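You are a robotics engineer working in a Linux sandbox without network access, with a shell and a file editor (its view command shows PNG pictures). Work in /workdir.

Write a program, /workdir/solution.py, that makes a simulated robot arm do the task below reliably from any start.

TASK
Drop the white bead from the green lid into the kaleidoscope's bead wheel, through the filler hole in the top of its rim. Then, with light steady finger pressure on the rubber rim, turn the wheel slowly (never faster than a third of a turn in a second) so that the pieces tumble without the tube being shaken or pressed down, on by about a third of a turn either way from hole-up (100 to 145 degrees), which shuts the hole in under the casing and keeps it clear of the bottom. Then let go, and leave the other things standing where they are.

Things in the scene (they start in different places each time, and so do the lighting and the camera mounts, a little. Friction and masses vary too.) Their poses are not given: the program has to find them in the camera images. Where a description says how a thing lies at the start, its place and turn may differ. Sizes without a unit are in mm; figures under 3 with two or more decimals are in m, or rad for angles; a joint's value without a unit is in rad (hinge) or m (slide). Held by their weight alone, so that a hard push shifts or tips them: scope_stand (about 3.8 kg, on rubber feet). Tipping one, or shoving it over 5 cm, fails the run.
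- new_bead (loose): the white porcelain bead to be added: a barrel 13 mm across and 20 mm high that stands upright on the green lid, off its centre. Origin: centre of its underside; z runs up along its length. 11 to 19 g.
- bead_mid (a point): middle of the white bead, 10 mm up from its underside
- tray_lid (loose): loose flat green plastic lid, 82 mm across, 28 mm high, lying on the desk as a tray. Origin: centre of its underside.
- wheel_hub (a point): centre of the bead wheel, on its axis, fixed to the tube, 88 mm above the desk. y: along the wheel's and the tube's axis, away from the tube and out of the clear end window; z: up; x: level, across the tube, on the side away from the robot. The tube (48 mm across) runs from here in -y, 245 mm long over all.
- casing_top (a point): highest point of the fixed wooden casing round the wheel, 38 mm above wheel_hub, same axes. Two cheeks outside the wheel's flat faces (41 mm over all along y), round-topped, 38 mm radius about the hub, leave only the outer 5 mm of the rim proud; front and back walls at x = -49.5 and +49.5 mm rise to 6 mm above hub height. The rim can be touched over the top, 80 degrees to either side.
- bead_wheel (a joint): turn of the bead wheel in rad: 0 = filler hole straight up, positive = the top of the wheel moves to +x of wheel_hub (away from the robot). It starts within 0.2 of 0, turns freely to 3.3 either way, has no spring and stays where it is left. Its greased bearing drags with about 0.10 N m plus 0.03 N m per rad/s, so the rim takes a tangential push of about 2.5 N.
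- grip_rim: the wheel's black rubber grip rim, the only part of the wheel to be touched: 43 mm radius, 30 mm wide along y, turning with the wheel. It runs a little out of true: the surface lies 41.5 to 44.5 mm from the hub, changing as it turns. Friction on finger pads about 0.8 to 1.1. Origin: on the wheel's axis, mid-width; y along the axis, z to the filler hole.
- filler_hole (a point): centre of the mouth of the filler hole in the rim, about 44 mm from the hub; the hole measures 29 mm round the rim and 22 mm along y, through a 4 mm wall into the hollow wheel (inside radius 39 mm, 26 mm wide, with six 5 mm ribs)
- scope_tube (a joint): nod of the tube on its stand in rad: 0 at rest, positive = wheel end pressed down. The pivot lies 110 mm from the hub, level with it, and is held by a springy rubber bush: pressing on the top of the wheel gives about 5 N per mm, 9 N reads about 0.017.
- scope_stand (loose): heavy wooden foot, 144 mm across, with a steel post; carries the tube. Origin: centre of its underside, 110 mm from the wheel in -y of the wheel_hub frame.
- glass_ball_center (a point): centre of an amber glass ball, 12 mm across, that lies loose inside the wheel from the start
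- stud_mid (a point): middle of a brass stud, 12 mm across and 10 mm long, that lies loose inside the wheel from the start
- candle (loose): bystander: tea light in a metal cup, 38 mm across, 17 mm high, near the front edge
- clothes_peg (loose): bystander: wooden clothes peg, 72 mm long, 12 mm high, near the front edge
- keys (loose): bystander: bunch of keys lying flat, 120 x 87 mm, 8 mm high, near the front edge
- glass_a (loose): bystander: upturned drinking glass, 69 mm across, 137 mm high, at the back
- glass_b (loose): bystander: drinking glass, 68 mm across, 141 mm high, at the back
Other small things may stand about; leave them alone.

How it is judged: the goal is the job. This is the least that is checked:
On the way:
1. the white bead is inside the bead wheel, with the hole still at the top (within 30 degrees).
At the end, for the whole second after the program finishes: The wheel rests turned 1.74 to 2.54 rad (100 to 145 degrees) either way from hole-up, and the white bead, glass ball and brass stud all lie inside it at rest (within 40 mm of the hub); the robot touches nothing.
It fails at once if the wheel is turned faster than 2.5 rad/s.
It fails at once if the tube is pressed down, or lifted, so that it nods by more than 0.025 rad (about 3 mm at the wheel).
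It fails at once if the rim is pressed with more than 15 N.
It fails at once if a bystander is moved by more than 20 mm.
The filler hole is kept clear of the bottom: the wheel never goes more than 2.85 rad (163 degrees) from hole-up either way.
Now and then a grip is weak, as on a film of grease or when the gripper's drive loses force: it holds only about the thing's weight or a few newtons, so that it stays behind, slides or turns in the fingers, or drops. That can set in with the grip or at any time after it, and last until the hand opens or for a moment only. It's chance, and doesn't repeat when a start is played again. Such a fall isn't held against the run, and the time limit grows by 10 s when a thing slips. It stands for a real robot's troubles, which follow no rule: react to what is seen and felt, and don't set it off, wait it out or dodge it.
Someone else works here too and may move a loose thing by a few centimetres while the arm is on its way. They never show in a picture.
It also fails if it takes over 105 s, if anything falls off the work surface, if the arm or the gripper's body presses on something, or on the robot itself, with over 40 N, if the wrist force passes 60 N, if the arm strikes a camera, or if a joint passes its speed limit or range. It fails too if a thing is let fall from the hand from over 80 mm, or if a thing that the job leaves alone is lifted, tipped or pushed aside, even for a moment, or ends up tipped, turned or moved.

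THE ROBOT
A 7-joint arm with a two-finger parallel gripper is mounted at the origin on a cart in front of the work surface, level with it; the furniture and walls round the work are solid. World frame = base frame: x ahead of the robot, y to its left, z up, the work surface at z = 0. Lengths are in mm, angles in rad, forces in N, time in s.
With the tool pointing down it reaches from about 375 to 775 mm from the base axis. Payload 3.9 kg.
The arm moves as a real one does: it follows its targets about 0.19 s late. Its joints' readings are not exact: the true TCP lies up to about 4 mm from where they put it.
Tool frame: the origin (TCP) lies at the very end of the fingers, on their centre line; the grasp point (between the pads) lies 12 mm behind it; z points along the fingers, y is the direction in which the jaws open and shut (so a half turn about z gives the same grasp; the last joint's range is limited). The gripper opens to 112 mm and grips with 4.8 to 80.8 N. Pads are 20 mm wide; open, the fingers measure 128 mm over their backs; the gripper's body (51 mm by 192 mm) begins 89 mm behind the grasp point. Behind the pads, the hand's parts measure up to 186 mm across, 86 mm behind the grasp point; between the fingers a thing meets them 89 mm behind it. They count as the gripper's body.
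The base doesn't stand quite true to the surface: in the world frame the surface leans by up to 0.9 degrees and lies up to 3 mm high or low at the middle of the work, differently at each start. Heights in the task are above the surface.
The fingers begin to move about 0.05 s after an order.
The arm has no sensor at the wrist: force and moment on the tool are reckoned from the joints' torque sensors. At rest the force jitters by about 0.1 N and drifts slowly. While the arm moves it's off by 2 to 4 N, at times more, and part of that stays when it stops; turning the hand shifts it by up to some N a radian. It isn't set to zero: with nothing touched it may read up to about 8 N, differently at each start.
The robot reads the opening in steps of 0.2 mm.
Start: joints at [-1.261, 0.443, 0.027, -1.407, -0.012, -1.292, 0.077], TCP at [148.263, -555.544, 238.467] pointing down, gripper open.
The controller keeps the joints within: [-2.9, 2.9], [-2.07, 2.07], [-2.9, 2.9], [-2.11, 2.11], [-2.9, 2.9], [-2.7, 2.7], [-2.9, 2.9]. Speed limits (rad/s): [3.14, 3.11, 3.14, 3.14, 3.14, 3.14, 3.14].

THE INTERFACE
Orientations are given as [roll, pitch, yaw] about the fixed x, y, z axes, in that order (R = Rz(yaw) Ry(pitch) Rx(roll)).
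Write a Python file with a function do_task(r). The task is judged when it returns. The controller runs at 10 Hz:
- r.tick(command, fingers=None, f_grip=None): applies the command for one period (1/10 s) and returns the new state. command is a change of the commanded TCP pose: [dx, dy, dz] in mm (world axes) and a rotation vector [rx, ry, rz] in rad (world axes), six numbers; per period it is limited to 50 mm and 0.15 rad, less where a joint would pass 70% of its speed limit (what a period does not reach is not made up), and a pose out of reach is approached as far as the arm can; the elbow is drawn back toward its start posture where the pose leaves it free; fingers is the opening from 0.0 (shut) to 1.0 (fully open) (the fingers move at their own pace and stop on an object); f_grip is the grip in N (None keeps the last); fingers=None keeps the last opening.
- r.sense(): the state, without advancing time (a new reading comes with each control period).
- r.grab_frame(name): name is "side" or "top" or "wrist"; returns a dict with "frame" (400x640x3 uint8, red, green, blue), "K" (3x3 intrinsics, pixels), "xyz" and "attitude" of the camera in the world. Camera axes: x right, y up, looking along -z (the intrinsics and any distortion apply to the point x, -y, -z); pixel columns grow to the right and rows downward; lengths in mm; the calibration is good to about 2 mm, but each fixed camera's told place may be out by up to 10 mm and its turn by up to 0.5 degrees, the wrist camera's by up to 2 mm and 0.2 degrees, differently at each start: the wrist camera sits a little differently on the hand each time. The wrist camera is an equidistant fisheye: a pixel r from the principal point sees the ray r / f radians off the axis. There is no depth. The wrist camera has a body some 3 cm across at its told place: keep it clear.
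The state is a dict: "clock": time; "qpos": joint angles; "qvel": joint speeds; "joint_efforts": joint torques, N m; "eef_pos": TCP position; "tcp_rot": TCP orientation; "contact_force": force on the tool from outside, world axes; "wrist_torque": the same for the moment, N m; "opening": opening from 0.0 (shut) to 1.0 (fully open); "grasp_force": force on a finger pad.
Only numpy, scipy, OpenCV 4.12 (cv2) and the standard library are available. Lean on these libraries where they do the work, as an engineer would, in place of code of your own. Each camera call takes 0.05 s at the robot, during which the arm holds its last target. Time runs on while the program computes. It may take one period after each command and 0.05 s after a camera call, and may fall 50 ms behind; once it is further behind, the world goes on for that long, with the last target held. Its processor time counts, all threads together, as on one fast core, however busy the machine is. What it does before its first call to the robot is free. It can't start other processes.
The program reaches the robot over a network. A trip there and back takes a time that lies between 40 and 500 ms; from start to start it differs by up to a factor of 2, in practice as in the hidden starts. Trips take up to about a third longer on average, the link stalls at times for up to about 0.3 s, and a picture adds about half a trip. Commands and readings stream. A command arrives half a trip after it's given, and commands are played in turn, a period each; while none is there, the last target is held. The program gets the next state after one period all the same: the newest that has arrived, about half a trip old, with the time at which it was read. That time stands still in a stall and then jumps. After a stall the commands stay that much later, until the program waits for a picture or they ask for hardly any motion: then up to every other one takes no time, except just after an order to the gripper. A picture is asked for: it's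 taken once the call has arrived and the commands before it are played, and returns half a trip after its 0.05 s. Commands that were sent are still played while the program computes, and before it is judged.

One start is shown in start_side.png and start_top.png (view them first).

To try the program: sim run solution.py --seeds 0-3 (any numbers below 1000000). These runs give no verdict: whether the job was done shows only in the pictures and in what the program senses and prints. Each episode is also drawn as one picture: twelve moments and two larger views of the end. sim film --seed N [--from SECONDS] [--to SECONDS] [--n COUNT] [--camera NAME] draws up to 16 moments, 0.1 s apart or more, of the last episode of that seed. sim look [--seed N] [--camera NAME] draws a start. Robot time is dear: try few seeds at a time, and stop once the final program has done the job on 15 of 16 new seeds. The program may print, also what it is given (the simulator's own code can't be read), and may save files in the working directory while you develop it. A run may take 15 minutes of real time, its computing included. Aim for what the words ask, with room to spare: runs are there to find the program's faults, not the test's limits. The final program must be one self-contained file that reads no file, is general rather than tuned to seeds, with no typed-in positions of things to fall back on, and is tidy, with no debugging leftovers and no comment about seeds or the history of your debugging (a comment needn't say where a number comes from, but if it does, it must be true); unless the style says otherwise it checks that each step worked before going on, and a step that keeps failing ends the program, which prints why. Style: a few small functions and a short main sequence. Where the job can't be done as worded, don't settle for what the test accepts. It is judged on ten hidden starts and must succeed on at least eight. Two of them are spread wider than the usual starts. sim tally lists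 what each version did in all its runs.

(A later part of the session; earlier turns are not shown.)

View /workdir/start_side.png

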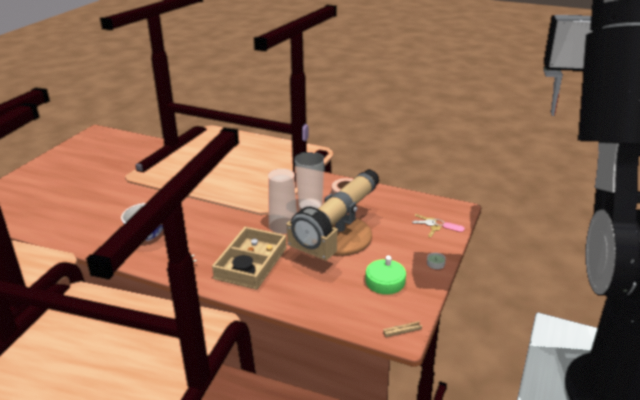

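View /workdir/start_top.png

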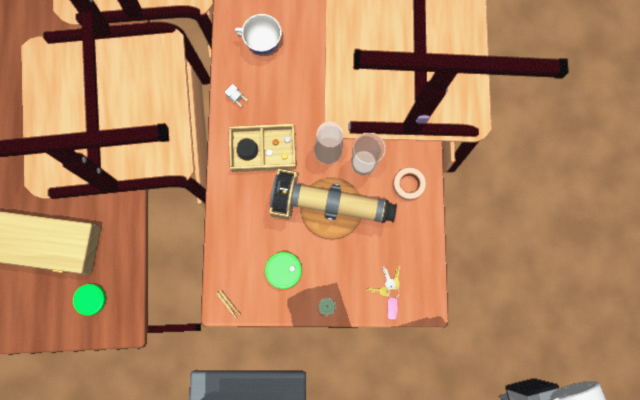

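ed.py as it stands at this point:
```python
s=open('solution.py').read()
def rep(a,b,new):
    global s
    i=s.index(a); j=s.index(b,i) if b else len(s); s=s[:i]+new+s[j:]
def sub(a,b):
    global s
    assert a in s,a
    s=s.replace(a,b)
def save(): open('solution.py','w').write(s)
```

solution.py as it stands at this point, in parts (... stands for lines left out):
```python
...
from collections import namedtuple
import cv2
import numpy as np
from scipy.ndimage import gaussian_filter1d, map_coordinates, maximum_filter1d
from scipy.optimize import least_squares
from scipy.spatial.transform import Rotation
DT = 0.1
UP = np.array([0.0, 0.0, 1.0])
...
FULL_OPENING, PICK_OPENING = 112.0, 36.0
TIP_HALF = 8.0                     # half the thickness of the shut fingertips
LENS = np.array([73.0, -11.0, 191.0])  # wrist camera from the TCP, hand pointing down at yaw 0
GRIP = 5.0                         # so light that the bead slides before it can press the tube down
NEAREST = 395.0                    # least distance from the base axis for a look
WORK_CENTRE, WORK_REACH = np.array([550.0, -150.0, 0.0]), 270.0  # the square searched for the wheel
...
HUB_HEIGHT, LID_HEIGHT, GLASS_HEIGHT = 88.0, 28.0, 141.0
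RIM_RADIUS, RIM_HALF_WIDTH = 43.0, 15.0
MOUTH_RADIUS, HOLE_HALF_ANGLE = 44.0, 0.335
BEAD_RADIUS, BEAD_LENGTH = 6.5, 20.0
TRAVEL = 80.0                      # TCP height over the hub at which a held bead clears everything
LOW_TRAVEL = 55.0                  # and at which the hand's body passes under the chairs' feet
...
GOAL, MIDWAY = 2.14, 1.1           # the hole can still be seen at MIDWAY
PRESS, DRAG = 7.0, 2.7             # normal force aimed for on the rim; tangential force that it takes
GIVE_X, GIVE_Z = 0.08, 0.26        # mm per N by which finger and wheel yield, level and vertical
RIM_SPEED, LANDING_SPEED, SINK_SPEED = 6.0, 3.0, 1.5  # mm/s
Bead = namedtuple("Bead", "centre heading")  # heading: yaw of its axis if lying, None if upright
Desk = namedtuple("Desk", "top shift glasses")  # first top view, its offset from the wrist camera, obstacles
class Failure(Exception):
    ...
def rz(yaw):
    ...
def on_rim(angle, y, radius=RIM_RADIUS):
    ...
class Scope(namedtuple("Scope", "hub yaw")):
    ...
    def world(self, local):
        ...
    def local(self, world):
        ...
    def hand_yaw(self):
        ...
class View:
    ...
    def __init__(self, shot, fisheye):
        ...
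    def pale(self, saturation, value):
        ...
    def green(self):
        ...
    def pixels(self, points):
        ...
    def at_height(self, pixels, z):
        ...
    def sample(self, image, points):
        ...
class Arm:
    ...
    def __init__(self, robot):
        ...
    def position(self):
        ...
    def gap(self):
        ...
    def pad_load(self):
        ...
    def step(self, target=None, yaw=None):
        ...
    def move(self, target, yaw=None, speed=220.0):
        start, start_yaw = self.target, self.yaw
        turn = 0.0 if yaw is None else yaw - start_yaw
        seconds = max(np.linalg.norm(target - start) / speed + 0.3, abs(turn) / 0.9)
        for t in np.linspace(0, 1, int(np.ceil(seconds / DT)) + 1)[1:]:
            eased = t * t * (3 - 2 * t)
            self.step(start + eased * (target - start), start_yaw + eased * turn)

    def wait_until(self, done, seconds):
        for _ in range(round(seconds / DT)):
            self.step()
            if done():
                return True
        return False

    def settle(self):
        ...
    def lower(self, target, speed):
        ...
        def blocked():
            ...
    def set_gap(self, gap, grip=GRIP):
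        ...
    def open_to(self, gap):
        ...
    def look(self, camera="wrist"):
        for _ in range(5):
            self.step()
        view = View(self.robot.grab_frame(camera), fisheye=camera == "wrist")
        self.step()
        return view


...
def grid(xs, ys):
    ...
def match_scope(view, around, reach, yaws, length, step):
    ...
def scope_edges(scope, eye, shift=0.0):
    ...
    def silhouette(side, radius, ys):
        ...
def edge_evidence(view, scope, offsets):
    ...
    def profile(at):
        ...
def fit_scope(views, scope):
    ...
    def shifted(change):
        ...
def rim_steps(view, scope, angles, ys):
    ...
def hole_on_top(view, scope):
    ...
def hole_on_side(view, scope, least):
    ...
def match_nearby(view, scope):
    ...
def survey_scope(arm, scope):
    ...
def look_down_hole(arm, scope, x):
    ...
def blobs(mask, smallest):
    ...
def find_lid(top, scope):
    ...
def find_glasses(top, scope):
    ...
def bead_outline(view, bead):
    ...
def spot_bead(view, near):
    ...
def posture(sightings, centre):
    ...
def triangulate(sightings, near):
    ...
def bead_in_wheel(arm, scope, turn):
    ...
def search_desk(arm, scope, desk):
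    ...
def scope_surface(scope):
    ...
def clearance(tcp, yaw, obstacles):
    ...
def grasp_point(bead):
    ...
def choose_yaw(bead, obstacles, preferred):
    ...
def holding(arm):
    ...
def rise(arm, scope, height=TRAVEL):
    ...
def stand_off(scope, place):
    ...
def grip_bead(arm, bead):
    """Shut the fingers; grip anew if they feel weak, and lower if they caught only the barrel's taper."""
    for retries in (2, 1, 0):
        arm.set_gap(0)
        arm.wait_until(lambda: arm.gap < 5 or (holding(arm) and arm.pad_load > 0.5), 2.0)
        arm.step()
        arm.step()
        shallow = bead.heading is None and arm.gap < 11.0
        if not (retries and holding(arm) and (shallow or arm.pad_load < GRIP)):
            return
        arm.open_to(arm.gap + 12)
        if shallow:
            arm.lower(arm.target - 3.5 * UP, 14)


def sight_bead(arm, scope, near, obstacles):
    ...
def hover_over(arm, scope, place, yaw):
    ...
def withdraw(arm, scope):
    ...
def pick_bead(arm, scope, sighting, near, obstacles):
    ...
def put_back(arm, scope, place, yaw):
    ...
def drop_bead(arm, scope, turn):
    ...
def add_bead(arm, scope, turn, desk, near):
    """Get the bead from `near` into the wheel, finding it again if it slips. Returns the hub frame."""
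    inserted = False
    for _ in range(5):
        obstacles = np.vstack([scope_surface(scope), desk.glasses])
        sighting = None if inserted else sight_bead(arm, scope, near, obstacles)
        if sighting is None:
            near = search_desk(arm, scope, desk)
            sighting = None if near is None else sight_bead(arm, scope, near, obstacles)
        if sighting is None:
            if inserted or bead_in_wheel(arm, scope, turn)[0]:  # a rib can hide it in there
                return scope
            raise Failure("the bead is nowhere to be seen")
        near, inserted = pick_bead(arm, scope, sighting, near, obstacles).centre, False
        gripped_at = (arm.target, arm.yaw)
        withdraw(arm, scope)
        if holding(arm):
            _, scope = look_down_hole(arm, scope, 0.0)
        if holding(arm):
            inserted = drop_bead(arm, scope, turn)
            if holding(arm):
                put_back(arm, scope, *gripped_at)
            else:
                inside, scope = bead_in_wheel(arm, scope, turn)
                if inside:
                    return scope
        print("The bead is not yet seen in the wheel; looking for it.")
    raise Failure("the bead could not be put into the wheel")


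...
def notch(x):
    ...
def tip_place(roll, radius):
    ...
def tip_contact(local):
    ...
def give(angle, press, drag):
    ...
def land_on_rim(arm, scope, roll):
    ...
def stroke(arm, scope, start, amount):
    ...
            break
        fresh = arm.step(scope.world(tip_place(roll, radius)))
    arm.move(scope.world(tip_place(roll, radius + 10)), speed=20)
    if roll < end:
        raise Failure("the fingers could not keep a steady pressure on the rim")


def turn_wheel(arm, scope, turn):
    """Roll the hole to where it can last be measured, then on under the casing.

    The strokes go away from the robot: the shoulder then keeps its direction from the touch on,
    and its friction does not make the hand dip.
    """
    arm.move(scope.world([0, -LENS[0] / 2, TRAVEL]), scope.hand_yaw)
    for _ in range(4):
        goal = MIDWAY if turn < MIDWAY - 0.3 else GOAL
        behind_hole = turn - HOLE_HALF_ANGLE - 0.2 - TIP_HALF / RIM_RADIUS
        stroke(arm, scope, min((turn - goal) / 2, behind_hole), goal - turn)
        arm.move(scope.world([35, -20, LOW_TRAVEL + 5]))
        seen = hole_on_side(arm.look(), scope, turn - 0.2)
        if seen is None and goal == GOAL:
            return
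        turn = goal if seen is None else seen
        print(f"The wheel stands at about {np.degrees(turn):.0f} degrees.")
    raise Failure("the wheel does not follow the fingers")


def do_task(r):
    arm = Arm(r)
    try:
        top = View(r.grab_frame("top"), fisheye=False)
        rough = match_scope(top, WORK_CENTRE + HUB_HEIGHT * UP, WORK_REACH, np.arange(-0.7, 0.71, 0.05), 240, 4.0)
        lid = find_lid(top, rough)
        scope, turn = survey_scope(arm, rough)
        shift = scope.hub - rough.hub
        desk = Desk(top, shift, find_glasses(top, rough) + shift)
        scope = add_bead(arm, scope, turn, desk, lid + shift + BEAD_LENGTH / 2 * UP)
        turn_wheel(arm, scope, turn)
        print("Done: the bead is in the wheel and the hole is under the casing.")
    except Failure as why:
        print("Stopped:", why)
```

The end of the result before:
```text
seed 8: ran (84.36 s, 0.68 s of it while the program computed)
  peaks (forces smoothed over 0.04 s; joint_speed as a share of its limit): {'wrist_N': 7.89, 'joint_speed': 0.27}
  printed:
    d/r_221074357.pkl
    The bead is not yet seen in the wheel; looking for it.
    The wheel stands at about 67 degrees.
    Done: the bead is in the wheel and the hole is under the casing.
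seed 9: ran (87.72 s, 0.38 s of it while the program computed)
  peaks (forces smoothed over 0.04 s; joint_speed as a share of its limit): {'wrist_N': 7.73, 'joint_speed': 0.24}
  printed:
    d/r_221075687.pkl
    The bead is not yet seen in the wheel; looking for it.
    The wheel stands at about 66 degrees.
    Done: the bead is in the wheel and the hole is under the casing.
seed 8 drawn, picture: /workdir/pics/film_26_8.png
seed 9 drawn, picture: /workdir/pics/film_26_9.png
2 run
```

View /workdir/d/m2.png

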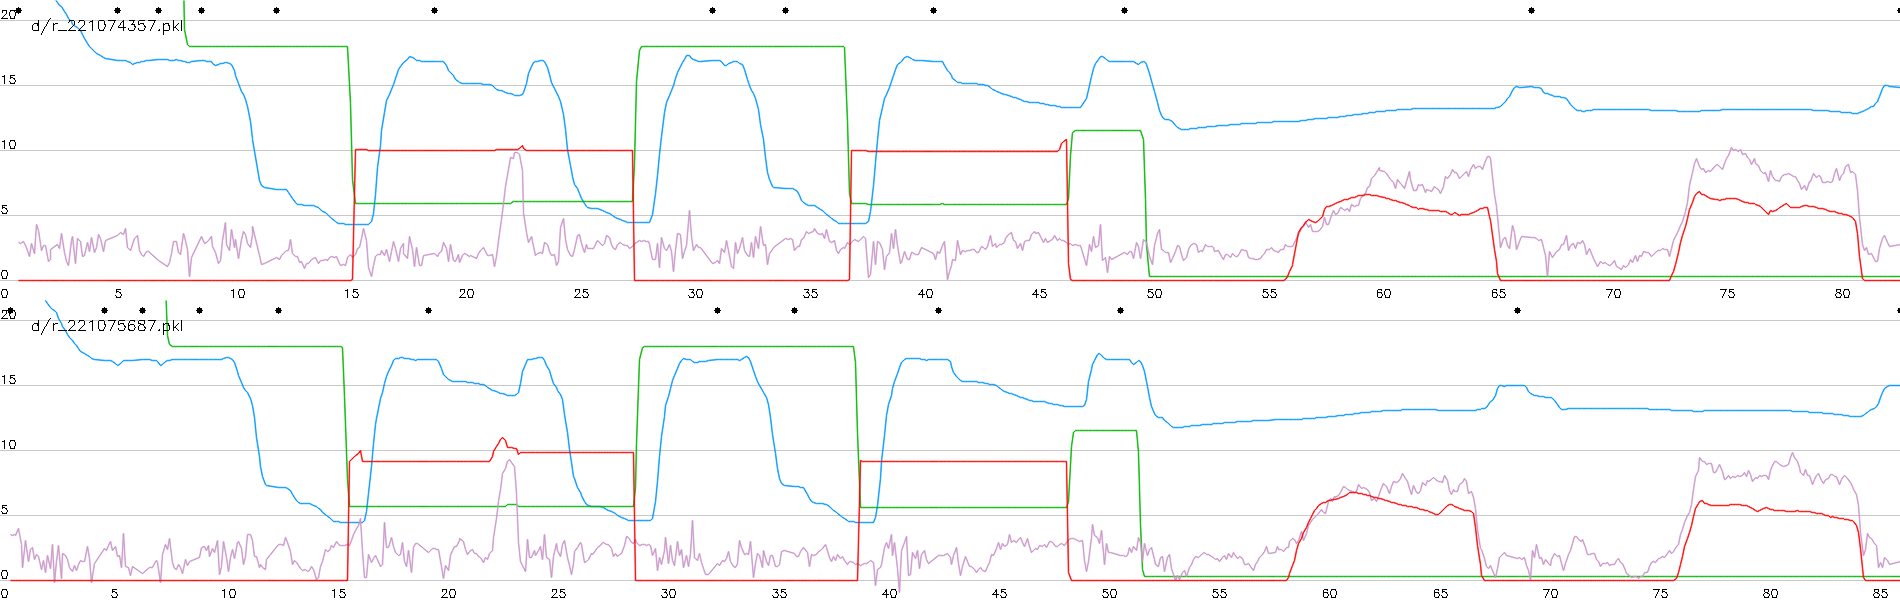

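```bash
cd /workdir; python3 - <<'E'
from ed import *
sub('''    def wait_until(self''','''    def wait(self, seconds):
        for _ in range(round(seconds / DT)):
            self.step()

    def wait_until(self''')
sub("        for _ in range(5):\n            self.step()\n        view","        self.wait(0.5)\n        view")
sub("        arm.step()\n        arm.step()\n","        arm.wait(0.2)\n")
sub("        turn_wheel(arm, scope, turn)\n","        turn_wheel(arm, scope, turn)\n        arm.wait(2.0)  # for the pieces to come to rest\n")
save()
E
cat solution.py; python3 -m pyflakes solution.py 2>&1 | head; awk 'length>120' solution.py
```

```text
"""Drop the white bead into the kaleidoscope's wheel, then roll the wheel a third of a turn.

Lengths are in mm, angles in rad, forces in N. The top camera finds things roughly, the wrist
camera measures them, and the pads' force reading sets the pressure on the rim.
"""
from collections import namedtuple

import cv2
import numpy as np
from scipy.ndimage import gaussian_filter1d, map_coordinates, maximum_filter1d
from scipy.optimize import least_squares
from scipy.spatial.transform import Rotation

DT = 0.1
UP = np.array([0.0, 0.0, 1.0])

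# Hand
FULL_OPENING, PICK_OPENING = 112.0, 36.0
TIP_HALF = 8.0                     # half the thickness of the shut fingertips
LENS = np.array([73.0, -11.0, 191.0])  # wrist camera from the TCP, hand pointing down at yaw 0
GRIP = 5.0                         # so light that the bead slides before it can press the tube down
NEAREST = 395.0                    # least distance from the base axis for a look
WORK_CENTRE, WORK_REACH = np.array([550.0, -150.0, 0.0]), 270.0  # the square searched for the wheel

# Things
HUB_HEIGHT, LID_HEIGHT, GLASS_HEIGHT = 88.0, 28.0, 141.0
RIM_RADIUS, RIM_HALF_WIDTH = 43.0, 15.0
MOUTH_RADIUS, HOLE_HALF_ANGLE = 44.0, 0.335
BEAD_RADIUS, BEAD_LENGTH = 6.5, 20.0
TRAVEL = 80.0                      # TCP height over the hub at which a held bead clears everything
LOW_TRAVEL = 55.0                  # and at which the hand's body passes under the chairs' feet

# Turning
GOAL, MIDWAY = 2.14, 1.1           # the hole can still be seen at MIDWAY
PRESS, DRAG = 7.0, 2.7             # normal force aimed for on the rim; tangential force that it takes
GIVE_X, GIVE_Z = 0.08, 0.26        # mm per N by which finger and wheel yield, level and vertical
RIM_SPEED, LANDING_SPEED, SINK_SPEED = 6.0, 3.0, 1.5  # mm/s

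Bead = namedtuple("Bead", "centre heading")  # heading: yaw of its axis if lying, None if upright
Desk = namedtuple("Desk", "top shift glasses")  # first top view, its offset from the wrist camera, obstacles


class Failure(Exception):
    """A step could not be completed."""


def rz(yaw):
    return Rotation.from_euler("z", yaw).as_matrix()


def on_rim(angle, y, radius=RIM_RADIUS):
    """Points of a cylinder about the wheel's axis, in the hub frame."""
    angle, y = np.broadcast_arrays(angle, y)
    return np.stack([radius * np.sin(angle), y, radius * np.cos(angle)], -1)


class Scope(namedtuple("Scope", "hub yaw")):
    """The wheel_hub frame."""

    def world(self, local):
        return self.hub + np.asarray(local, float) @ rz(self.yaw).T

    def local(self, world):
        return (world - self.hub) @ rz(self.yaw)

    @property
    def hand_yaw(self):
        """Jaws across the tube, wrist camera on the window's side."""
        return self.yaw + np.pi / 2


class View:
    """A picture and its camera model."""

    def __init__(self, shot, fisheye):
        self.rgb, self.fisheye = shot["frame"], fisheye
        self.eye = np.array(shot["xyz"], float)
        self.axes = Rotation.from_euler("xyz", shot["attitude"]).as_matrix() * [1, -1, -1]
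        self.focal, self.centre = shot["K"][0][0], np.array(shot["K"])[:2, 2]
        hsv = cv2.cvtColor(self.rgb, cv2.COLOR_RGB2HSV).astype(np.float32)
        self.hue, self.saturation, self.value = hsv[..., 0] * 2, hsv[..., 1] / 255, hsv[..., 2]

    def pale(self, saturation, value):
        return (self.saturation < saturation) & (self.value > value)

    @property
    def green(self):
        return (abs(self.hue - 125) < 25) & (self.saturation > 0.33) & (self.value > 50)

    def pixels(self, points):
        p = (points - self.eye) @ self.axes
        off_axis = np.hypot(p[..., 0], p[..., 1]) + 1e-9
        scale = np.arctan2(off_axis, p[..., 2]) / off_axis if self.fisheye else 1 / p[..., 2]
        return self.centre + self.focal * p[..., :2] * scale[..., None]

    def at_height(self, pixels, z):
        """Where the rays through the pixels meet a level plane."""
        p = (np.asarray(pixels, float) - self.centre) / self.focal
        off_axis = np.linalg.norm(p, axis=-1, keepdims=True) + 1e-9
        ahead = off_axis / np.tan(off_axis) if self.fisheye else np.ones_like(off_axis)
        rays = np.concatenate([p, ahead], -1) @ self.axes.T
        return self.eye + rays * (z - self.eye[2]) / rays[..., 2:]

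    def sample(self, image, points):
        uv = self.pixels(points)
        return map_coordinates(image, [uv[..., 1], uv[..., 0]], np.float32, order=1, mode="nearest")


class Arm:
    """Moves the downward-pointing hand and keeps track of its commanded pose."""

    def __init__(self, robot):
        self.robot = robot
        self.state = robot.sense()
        self.target = np.array(self.state["eef_pos"], float)
        self.yaw = self.state["tcp_rot"][2]
        self.home = (self.target, self.yaw)
        self.fingers, self.grip = 1.0, GRIP

    @property
    def position(self):
        return np.asarray(self.state["eef_pos"])

    @property
    def gap(self):
        return self.state["opening"] * FULL_OPENING

    @property
    def pad_load(self):
        """Sum of the normal forces on both pads."""
        return 2 * self.state["grasp_force"]

    def step(self, target=None, yaw=None):
        """Command one period. Returns whether a new reading has come."""
        target = self.target if target is None else np.array(target, float)
        yaw = self.yaw if yaw is None else yaw
        clock = self.state["clock"]
        self.state = self.robot.tick([*(target - self.target), 0.0, 0.0, yaw - self.yaw],
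                                     fingers=self.fingers, f_grip=self.grip)
        self.target, self.yaw = target, yaw
        return self.state["clock"] > clock

    def move(self, target, yaw=None, speed=220.0):
        start, start_yaw = self.target, self.yaw
        turn = 0.0 if yaw is None else yaw - start_yaw
        seconds = max(np.linalg.norm(target - start) / speed + 0.3, abs(turn) / 0.9)
        for t in np.linspace(0, 1, int(np.ceil(seconds / DT)) + 1)[1:]:
            eased = t * t * (3 - 2 * t)
            self.step(start + eased * (target - start), start_yaw + eased * turn)

    def wait(self, seconds):
        for _ in range(round(seconds / DT)):
            self.step()

    def wait_until(self, done, seconds):
        for _ in range(round(seconds / DT)):
            self.step()
            if done():
                return True
        return False

    def settle(self):
        self.wait_until(lambda: np.linalg.norm(self.position - self.target) < 1.3, 2.0)

    def lower(self, target, speed):
        """Move straight to a point, stopping on resistance. Returns the distance left to go."""
        load, lift = self.pad_load, self.state["contact_force"][2]

        def blocked():
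            return self.pad_load > load + 1.5 or self.state["contact_force"][2] > lift + 4.5

        count = int(np.linalg.norm(target - self.target) / (speed * DT)) + 2
        for point in np.linspace(self.target, target, count)[1:]:
            self.step(point)
            if blocked():
                break
        self.wait_until(lambda: blocked() or self.position[2] < target[2] + 1.2, 1.5)
        if blocked():
            self.step(self.position + UP)
        return self.target[2] - target[2]

    def set_gap(self, gap, grip=GRIP):
        self.fingers, self.grip = gap / FULL_OPENING, grip

    def open_to(self, gap):
        self.set_gap(gap)
        if not self.wait_until(lambda: self.gap > gap - 2, 3.0):
            raise Failure("the fingers do not open")

    def look(self, camera="wrist"):
        self.wait(0.5)
        view = View(self.robot.grab_frame(camera), fisheye=camera == "wrist")
        self.step()
        return view


# ---------------------------------------------------------------- seeing the kaleidoscope

def grid(xs, ys):
    x, y = np.meshgrid(xs, ys, indexing="ij")
    return np.stack([x, y, np.zeros_like(x)], -1)


def match_scope(view, around, reach, yaws, length, step):
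    """Template-match the dark wheel and `length` of banded tube in plan views about a point."""
    xs, ys = np.arange(-54.0, 55, step), np.arange(-length, 24.0, step)
    x, y, _ = np.abs(grid(xs, ys)).transpose(2, 0, 1)
    grey = ((x < RIM_RADIUS) & (y < RIM_HALF_WIDTH)) | ((x < 24) & ((y < 35) | (abs(y - 110) < 13) | (y > 208)))
    chroma = view.saturation * view.value / (view.value + 30)  # hardly changed by shadows
    layers = [(view.rgb[..., 1], np.where(grey, 50, np.where(x < 24, 180, 120)).astype(np.float32)),
              (chroma, np.float32(~grey))]
    margin = step * round(reach / step)
    plan = grid(np.arange(xs[0] - margin, 55 + margin, step), np.arange(ys[0] - margin, 24 + margin, step))
    best = (-1.0, None)
    for yaw in yaws:
        frame = Scope(around, yaw)
        uv = view.pixels(frame.world(plan + 25 * UP)).astype(np.float32)
        scores = sum(cv2.matchTemplate(np.float32(cv2.remap(image, uv, None, cv2.INTER_LINEAR)), template,
                                       cv2.TM_CCOEFF_NORMED) for image, template in layers) / 2
        _, score, _, (col, row) = cv2.minMaxLoc(scores)
        if score > best[0]:
            best = (score, Scope(frame.world([row * step - margin, col * step - margin, 0]), yaw))
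    if best[0] < 0.4:
        raise Failure("the kaleidoscope is not to be seen")
    return best[1]


def scope_edges(scope, eye, shift=0.0):
    """Points on the scope's edges as seen from `eye`, moved to their lighter side by `shift`."""
    x, _, z = scope.local(eye)
    along, ones = np.linspace(-11, 11, 10), np.ones(10)

    def silhouette(side, radius, ys):
        return on_rim(np.arctan2(x, z) + side * np.arccos(radius / np.hypot(x, z)), ys, radius)

    edges = []
    for side in (-1, 1):
        edges += [on_rim(np.linspace(-1.1, 1.1, 24), side * (RIM_HALF_WIDTH + shift)),  # rubber band
                  on_rim(np.linspace(-0.1, 0.1, 8), side * (11 - shift)),               # filler hole
                  silhouette(side, RIM_RADIUS + shift, along),                          # wheel
                  silhouette(side, 23.3 - shift, np.linspace(-85, -40, 10)),            # tube
                  np.c_[side * (46.5 + shift) * ones, along, 6 * ones],                 # casing wall, inside
                  np.c_[side * (49.5 - shift) * ones, along, 6 * ones]]                 # and outside
    return scope.world(np.vstack(edges))


def edge_evidence(view, scope, offsets):
    """Normals of the expected edges, and how clear a step to lighter lies at each offset along them."""
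    expected = view.pixels(scope_edges(scope, view.eye))
    normals = view.pixels(scope_edges(scope, view.eye, 1.0)) - expected
    normals /= np.linalg.norm(normals, axis=1, keepdims=True)
    green = cv2.GaussianBlur(view.rgb[..., 1].astype(np.float32), (0, 0), 0.8)

    def profile(at):
        uv = expected[:, None] + normals[:, None] * at[:, None]
        return map_coordinates(green, [uv[..., 1], uv[..., 0]], order=1)
    climb = profile(offsets + 1) - profile(offsets - 1)
    peaks = (climb == maximum_filter1d(climb, 15)) * np.clip((climb - 4) / 16, 0, 1)
    return normals, peaks


def fit_scope(views, scope):
    """Search for the hub frame that puts most edges on steps in the pictures, or None if few fit.

    With a single view the height is kept.
    """
    def shifted(change):
        return Scope(scope.hub + change[:3], scope.yaw + change[3] / 60)

    offsets = np.arange(-16, 16.01, 0.125)
    for step, spans, blur in ((1.0, (5, 5, 9, 4), 1.0), (0.25, (4, 4, 8, 4), 0.6)):
        spans = np.multiply(spans, [1, 1, len(views) > 1, 1])
        changes = step * np.stack(np.meshgrid(*[np.arange(-n, n + 1) for n in spans]), -1).reshape(-1, 4)
        score = 0.0
        for view in views:
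            normals, peaks = edge_evidence(view, scope, offsets)
            votes = gaussian_filter1d(peaks, blur * 8) * blur * 8 * np.sqrt(2 * np.pi)
            here = view.pixels(scope_edges(scope, view.eye))
            slopes = [((view.pixels(scope_edges(shifted(unit), view.eye)) - here) * normals).sum(1) for unit in np.eye(4)]
            index = np.clip((changes @ slopes - offsets[0]) * 8 + 0.5, 0, len(offsets) - 1).astype(int)
            score += votes[np.arange(len(votes)), index].mean(1) / len(views)
        scope = shifted(changes[score.argmax()])
    return scope if score.max() > 0.25 else None


def rim_steps(view, scope, angles, ys):
    """Rise in pale brightness round the rim at each angle, averaged over the places `ys` along it."""
    paleness = view.value * (1 - view.saturation)
    after, before = (view.sample(paleness, scope.world(on_rim(angles[:, None] + side, ys))) for side in (0.05, -0.05))
    return np.mean(after - before, axis=1)


def hole_on_top(view, scope):
    """The wheel's turn, from the patch of its pale inside seen from along the tube; or None."""
    turns, ys = np.arange(-0.45, 0.45, 0.005), np.arange(-7.0, 8)
    rise, fall = rim_steps(view, scope, turns - 0.305, ys), -rim_steps(view, scope, turns + 0.305, ys)
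    contrast = np.sqrt(np.maximum(rise, 0) * np.maximum(fall, 0))
    return turns[contrast.argmax()] if contrast.max() > 15 else None


def hole_on_side(view, scope, least):
    """The wheel's turn, if over `least`, from the hole's trailing lip; None if out of sight."""
    angles = np.arange(least - HOLE_HALF_ANGLE, 1.3, 0.005)
    rise = rim_steps(view, scope, angles, np.arange(-9.0, -3))
    if rise.max() < 32:
        return None
    lips = (rise == maximum_filter1d(rise, 21)) & (rise > 14) & (angles > angles[rise.argmax()] - 0.6)
    return angles[lips][0] + HOLE_HALF_ANGLE


def match_nearby(view, scope):
    return match_scope(view, scope.hub, 60, scope.yaw + np.arange(-0.2, 0.21, 0.04), 85, 1.5)


def survey_scope(arm, scope):
    """Measure the hub frame and the wheel's turn from overhead and from along the tube."""
    for _ in range(3):
        arm.move(scope.world([0, -90, TRAVEL]), scope.hand_yaw)
        overhead = arm.look()
        scope = match_nearby(overhead, scope)
        arm.move(scope.world([0, 10, TRAVEL]), scope.hand_yaw)
        oblique = arm.look()
        fitted = fit_scope([overhead, oblique], scope)
        turn = hole_on_top(oblique, fit_scope([oblique], fitted) or fitted) if fitted else None
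        if turn is not None:
            return fitted, turn
    raise Failure("the wheel and its filler hole could not be measured")


def look_down_hole(arm, scope, x):
    """A picture from `x` across the wheel's middle, and the hub frame anew, in case it was moved."""
    for _ in range(2):
        arm.move(scope.world([x + LENS[1], -LENS[0], TRAVEL]), scope.hand_yaw)
        view = arm.look()
        fitted = fit_scope([view], scope) or fit_scope([view], match_nearby(view, scope))
        if fitted:
            return view, fitted
    raise Failure("the wheel could not be found again")


# ---------------------------------------------------------------- seeing the bead

def blobs(mask, smallest):
    """Pixel coordinates of each connected part of a mask."""
< truncated lines 345-381 >
...       middle = blob.mean(0)
        centre = view.at_height(middle, near[2])
        distance = np.linalg.norm(centre - near)
        if distance < 100 and 0.5 < len(blob) / bead_outline(view, Bead(centre, None))[0] < 2.4:
            u, v = np.clip(middle + 1.8 * (blob - middle), 0, [639, 399]).astype(int).T
            if distance < 25 or green[v, u].mean() > 0.3:
                found.append((distance, blob))
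    return min(found, key=lambda item: item[0])[1] if found else None


def posture(sightings, centre):
    """The bead, upright or lying, whose outline best fits the (view, blob) pairs."""
    return min((Bead(centre, heading) for heading in [None, *np.arange(0, np.pi, 0.06)]),
               key=lambda bead: sum(np.linalg.norm(bead_outline(view, bead)[1] - np.cov(blob.T))
                                    for view, blob in sightings))


def triangulate(sightings, near):
    """The bead's centre, or None if the sightings disagree."""
    fit = least_squares(lambda p: np.concatenate([view.pixels(p) - blob.mean(0) for view, blob in sightings]), near)
    return fit.x if abs(fit.fun).max() < 2.5 else None


def bead_in_wheel(arm, scope, turn):
    """Look through the hole for a white patch too thick to be a rib. Also returns the hub frame."""
    for aside in (0, 50, -50):
        view, scope = look_down_hole(arm, scope, np.clip(160 * np.sin(turn) + aside, -65, 65))
        mouth = on_rim(turn + np.linspace(-1, 1, 5)[:, None] * HOLE_HALF_ANGLE, np.array([-11.0, 11.0]))
        window = np.zeros(view.value.shape, np.uint8)
        cv2.fillConvexPoly(window, cv2.convexHull(view.pixels(scope.world(mouth.reshape(-1, 3))).astype(np.int32)), 1)
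        thickness = cv2.distanceTransform(window & view.pale(0.25, 65), cv2.DIST_L2, 5).max()
        if thickness > 4.5:
            return True, scope
    return False, scope


def search_desk(arm, scope, desk):
    """With the arm out of the way, find a small white thing that the first top view lacks."""
    arm.move(*arm.home)
    top = arm.look("top")
    arm.move(scope.world([0, -LENS[0], TRAVEL]), scope.hand_yaw)
    was_pale = desk.top.pale(0.35, 80)
    found = [(len(blob), top.at_height(blob.mean(0), BEAD_RADIUS)) for blob in blobs(top.pale(0.35, 80), 12)
             if len(blob) < 90 and was_pale[blob[:, 1], blob[:, 0]].mean() < 0.4]
    found = [(size, place) for size, place in found if 360 < np.hypot(*place[:2]) < 780]
    return max(found, key=lambda item: item[0])[1] + desk.shift if found else None


# ---------------------------------------------------------------- picking and dropping the bead

def scope_surface(scope):
    """Points on the top of the casing, the wheel and the tube."""
    wheel = grid(np.linspace(-49.5, 49.5, 23), np.linspace(-21, 24, 10)).reshape(-1, 3)
    wheel[:, 2] = np.sqrt(np.maximum(45 ** 2 - wheel[:, 0] ** 2, 36))
    tube = grid(np.linspace(-33, 33, 7), np.linspace(-245, -25, 45)).reshape(-1, 3) + 28 * UP
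    return scope.world(np.vstack([wheel, tube]))


def clearance(tcp, yaw, obstacles):
    """Least room round the fingers, the hand's body and the camera's line of sight to the TCP."""
    u, v, h = ((obstacles - tcp) @ rz(yaw)).T
    fingers = np.maximum(abs(u) - 13, abs(v) - PICK_OPENING / 2 - TIP_HALF - 0.16 * h)
    body = np.max([abs(u) - 26, abs(v) - 96, 98 - h], axis=0)
    sight = np.max([-u, u - 4 - h * LENS[0] / LENS[2], abs(v) - 10], axis=0)
    return np.min([fingers, body, sight])


def grasp_point(bead):
    """TCP for holding the bead by its top 9 mm or, if it lies, a little below its axis."""
    return bead.centre + (BEAD_LENGTH / 2 - 9 if bead.heading is None else -3.0) * UP


def choose_yaw(bead, obstacles, preferred):
    """The hand's yaw with ample room and, after that, the least turning. A lying bead is held by its ends."""
    tcp = grasp_point(bead)
    if bead.heading is None:
        yaws = preferred + np.arange(-24, 25) * np.pi / 12
    else:
        yaws = bead.heading + np.pi / 2 + np.arange(-2, 2) * np.pi
    yaws = yaws[abs(yaws - np.arctan2(tcp[1], tcp[0])) < 2.6]
    return max(yaws, key=lambda yaw: min(clearance(tcp, yaw, obstacles), 14) - 2 * abs(yaw - preferred))


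def holding(arm):
    return arm.fingers == 0 and BEAD_RADIUS < arm.gap < BEAD_LENGTH + 3


def rise(arm, scope, height=TRAVEL):
    arm.move(np.r_[arm.target[:2], scope.hub[2] + height])


def stand_off(scope, place):
    """A point at travel height, a little from a place toward the wheel, where there is headroom."""
    toward = (scope.hub - place)[:2]
    return np.r_[place[:2] + toward * min(1, 70 / np.linalg.norm(toward)), scope.hub[2] + TRAVEL]


def grip_bead(arm, bead):
    """Shut the fingers; grip anew if they feel weak, and lower if they caught only the barrel's taper."""
    for retries in (2, 1, 0):
        arm.set_gap(0)
        arm.wait_until(lambda: arm.gap < 5 or (holding(arm) and arm.pad_load > 0.5), 2.0)
        arm.wait(0.2)
        shallow = bead.heading is None and arm.gap < 11.0
        if not (retries and holding(arm) and (shallow or arm.pad_load < GRIP)):
            return
        arm.open_to(arm.gap + 12)
        if shallow:
            arm.lower(arm.target - 3.5 * UP, 14)


def sight_bead(arm, scope, near, obstacles):
    """Look at a place from a little beyond straight down. Returns (view, blob) of the bead, or None."""
    yaw = choose_yaw(Bead(near, None), obstacles, scope.hand_yaw)
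    spot = (near - rz(yaw) @ (LENS + [60, 0, 0]))[:2]
    arm.set_gap(PICK_OPENING)
    arm.move(np.r_[spot * max(1, NEAREST / np.linalg.norm(spot)), scope.hub[2] + TRAVEL], yaw)
    view = arm.look()
    blob = spot_bead(view, near)
    return None if blob is None else (view, blob)


def hover_over(arm, scope, place, yaw):
    """Bring the fingertips to just above the height of a bead that stands on the lid."""
    arm.move(stand_off(scope, place), yaw)
    arm.move(np.r_[place[:2], scope.hub[2] + LOW_TRAVEL])
    arm.move(np.r_[place[:2], scope.hub[2] - HUB_HEIGHT + LID_HEIGHT + BEAD_LENGTH + 22], speed=150)


def withdraw(arm, scope):
    rise(arm, scope, LOW_TRAVEL)
    arm.move(stand_off(scope, arm.target))


def pick_bead(arm, scope, sighting, near, obstacles):
    """Look again from close above the bead and, if all is well, grip it. Returns where it was last seen."""
    view, blob = sighting
    bead = posture([sighting], view.at_height(blob.mean(0), near[2]))
    yaw = choose_yaw(bead, obstacles, arm.yaw)
    if clearance(grasp_point(bead), yaw, obstacles) < -3:
        raise Failure("the hand has no room where the bead lies")
    hover_over(arm, scope, bead.centre, yaw)
    view = arm.look()
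    blob = spot_bead(view, bead.centre)
    centre = None if blob is None else triangulate([sighting, (view, blob)], bead.centre)
    if centre is None or not 0 < centre[2] - scope.hub[2] + HUB_HEIGHT < LID_HEIGHT + BEAD_LENGTH:
        return bead
    bead = posture([sighting, (view, blob)], centre)
    yaw = yaw if bead.heading is None else choose_yaw(bead, obstacles, yaw)
    if abs(yaw - arm.yaw) < 0.4 and clearance(grasp_point(bead), yaw, obstacles) > -3:
        arm.move(grasp_point(bead) + 14 * UP, yaw, speed=80)
        arm.settle()
        if arm.lower(grasp_point(bead), 14) < 4:
            grip_bead(arm, bead)
    return bead


def put_back(arm, scope, place, yaw):
    """Set the held bead down where it was gripped."""
    hover_over(arm, scope, place, yaw)
    arm.move(place + 12 * UP, speed=80)
    arm.settle()
    arm.lower(place + UP, 10)
    arm.open_to(PICK_OPENING)
    withdraw(arm, scope)


def drop_bead(arm, scope, turn):
    """Lower the held bead into the hole and let go. Returns whether it was still held down there."""
    lying = arm.gap > (BEAD_LENGTH + 2 * BEAD_RADIUS) / 2
    release = scope.world([RIM_RADIUS * np.sin(turn), 0, MOUTH_RADIUS + (-1.5 if lying else 0.0)])
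    arm.move(release + 19 * UP)
    arm.settle()
    inserted = holding(arm) and arm.lower(release + 4 * UP, 6) < 2
    if inserted:
        arm.lower(release, 4)
        inserted = holding(arm)
        arm.open_to(BEAD_LENGTH + 10 if lying else 2 * BEAD_RADIUS + 10)
    rise(arm, scope)
    return inserted


def add_bead(arm, scope, turn, desk, near):
    """Get the bead from `near` into the wheel, finding it again if it slips. Returns the hub frame."""
    inserted = False
    for _ in range(5):
        obstacles = np.vstack([scope_surface(scope), desk.glasses])
        sighting = None if inserted else sight_bead(arm, scope, near, obstacles)
        if sighting is None:
            near = search_desk(arm, scope, desk)
            sighting = None if near is None else sight_bead(arm, scope, near, obstacles)
        if sighting is None:
            if inserted or bead_in_wheel(arm, scope, turn)[0]:  # a rib can hide it in there
                return scope
            raise Failure("the bead is nowhere to be seen")
        near, inserted = pick_bead(arm, scope, sighting, near, obstacles).centre, False
        gripped_at = (arm.target, arm.yaw)
        withdraw(arm, scope)
        if holding(arm):
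            _, scope = look_down_hole(arm, scope, 0.0)
        if holding(arm):
            inserted = drop_bead(arm, scope, turn)
            if holding(arm):
                put_back(arm, scope, *gripped_at)
            else:
                inside, scope = bead_in_wheel(arm, scope, turn)
                if inside:
                    return scope
        print("The bead is not yet seen in the wheel; looking for it.")
    raise Failure("the bead could not be put into the wheel")


# ---------------------------------------------------------------- turning the wheel

def notch(x):
    """How much nearer the rim comes to the TCP where the two fingertips meet."""
    return 0.4 * np.exp(-(x / 4) ** 2)


def tip_place(roll, radius):
    """Hub-frame TCP of the shut fingers after rolling the wheel by `roll` from the top.

    The flat of the tip drives the wheel like a rack; beyond it, a corner rides round with the rim.
    """
    flat = np.clip(roll * RIM_RADIUS, -TIP_HALF, TIP_HALF)
    return on_rim(roll - flat / RIM_RADIUS, 0.0, radius - notch(flat)) + [flat, 0, 0]


def tip_contact(local):
    """Roll and radius of a hub-frame TCP (the inverse of tip_place), and the angle of the contact."""
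    flat = np.clip(local[0], -TIP_HALF, TIP_HALF)
    angle = np.arctan2(local[0] - flat, local[2])
    return angle + flat / RIM_RADIUS, np.hypot(local[0] - flat, local[2]) + notch(flat), angle


def give(angle, press, drag):
    """How far finger and wheel yield along the rim's normal."""
    s, c = np.sin(angle), np.cos(angle)
    return press * (GIVE_X * s * s + GIVE_Z * c * c) + drag * (GIVE_Z - GIVE_X) * s * c


def land_on_rim(arm, scope, roll):
    """Sink onto the rim while moving along it, so that no joint reverses once it is touched.

    Returns the commanded roll and radius at which the touch was felt.
    """
    radius = RIM_RADIUS + 5.5
    arm.set_gap(0, grip=20.0)
    arm.move(scope.world(tip_place(roll - 0.05, radius + 14)))
    arm.move(scope.world(tip_place(roll - 0.05, radius + 1)), speed=25)
    if not arm.wait_until(lambda: arm.gap < 2, 2.0):
        raise Failure("the fingers do not shut")
    arm.move(scope.world(tip_place(roll, radius)), speed=10)
    fresh = True
    while arm.pad_load < 0.4:
        if radius < RIM_RADIUS - 5:
            raise Failure("the fingers did not meet the rim")
        if fresh:
            radius, roll = radius - SINK_SPEED * DT, roll + LANDING_SPEED * DT / RIM_RADIUS
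        fresh = arm.step(scope.world(tip_place(roll, radius)))
    return roll, radius


def stroke(arm, scope, start, amount):
    """Roll the wheel on by `amount` under steady pressure, from about `start`, and lift off.

    The rim's radius is tracked from readings of place and force taken together, which the link's
    delay does not disturb; a slow integral takes out the arm's own tracking error.
    """
    roll, radius = land_on_rim(arm, scope, start - 0.2)
    felt, distance, angle = tip_contact(scope.local(arm.position))
    surface = distance + give(angle, arm.pad_load, 0.0)
    end, speed, relief, fresh = felt + amount, LANDING_SPEED, 0.0, True
    while roll < end:
        load, before = arm.pad_load, felt
        felt, distance, angle = tip_contact(scope.local(arm.position))
        if load < DRAG:
            end += felt - before  # too light to drive the wheel
        if fresh:
            surface += 0.35 * (distance + give(angle, load, min(load, DRAG)) - surface)
            relief += (0.04 if load < PRESS + 1.5 else 0.1) * give(angle, load - PRESS, 0.0)
            wanted = surface + relief - give(tip_contact(tip_place(roll, radius))[2], PRESS, DRAG)
            radius = max(wanted, radius - SINK_SPEED * DT)
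        speed = min(speed + 0.2, RIM_SPEED) if abs(load - PRESS) < 2.5 else max(speed - 0.5, LANDING_SPEED)
        roll += speed * DT / RIM_RADIUS
        if radius < RIM_RADIUS - 9 or roll > 1.1:
            break
        fresh = arm.step(scope.world(tip_place(roll, radius)))
    arm.move(scope.world(tip_place(roll, radius + 10)), speed=20)
    if roll < end:
        raise Failure("the fingers could not keep a steady pressure on the rim")


def turn_wheel(arm, scope, turn):
    """Roll the hole to where it can last be measured, then on under the casing.

    The strokes go away from the robot: the shoulder then keeps its direction from the touch on,
    and its friction does not make the hand dip.
    """
    arm.move(scope.world([0, -LENS[0] / 2, TRAVEL]), scope.hand_yaw)
    for _ in range(4):
        goal = MIDWAY if turn < MIDWAY - 0.3 else GOAL
        behind_hole = turn - HOLE_HALF_ANGLE - 0.2 - TIP_HALF / RIM_RADIUS
        stroke(arm, scope, min((turn - goal) / 2, behind_hole), goal - turn)
        arm.move(scope.world([35, -20, LOW_TRAVEL + 5]))
        seen = hole_on_side(arm.look(), scope, turn - 0.2)
        if seen is None and goal == GOAL:
            return
        turn = goal if seen is None else seen
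        print(f"The wheel stands at about {np.degrees(turn):.0f} degrees.")
    raise Failure("the wheel does not follow the fingers")


def do_task(r):
    arm = Arm(r)
    try:
        top = View(r.grab_frame("top"), fisheye=False)
        rough = match_scope(top, WORK_CENTRE + HUB_HEIGHT * UP, WORK_REACH, np.arange(-0.7, 0.71, 0.05), 240, 4.0)
        lid = find_lid(top, rough)
        scope, turn = survey_scope(arm, rough)
        shift = scope.hub - rough.hub
        desk = Desk(top, shift, find_glasses(top, rough) + shift)
        scope = add_bead(arm, scope, turn, desk, lid + shift + BEAD_LENGTH / 2 * UP)
        turn_wheel(arm, scope, turn)
        arm.wait(2.0)  # for the pieces to come to rest
        print("Done: the bead is in the wheel and the hole is under the casing.")
    except Failure as why:
        print("Stopped:", why)
            slopes = [((view.pixels(scope_edges(shifted(unit), view.eye)) - here) * normals).sum(1) for unit in np.eye(4)]
```

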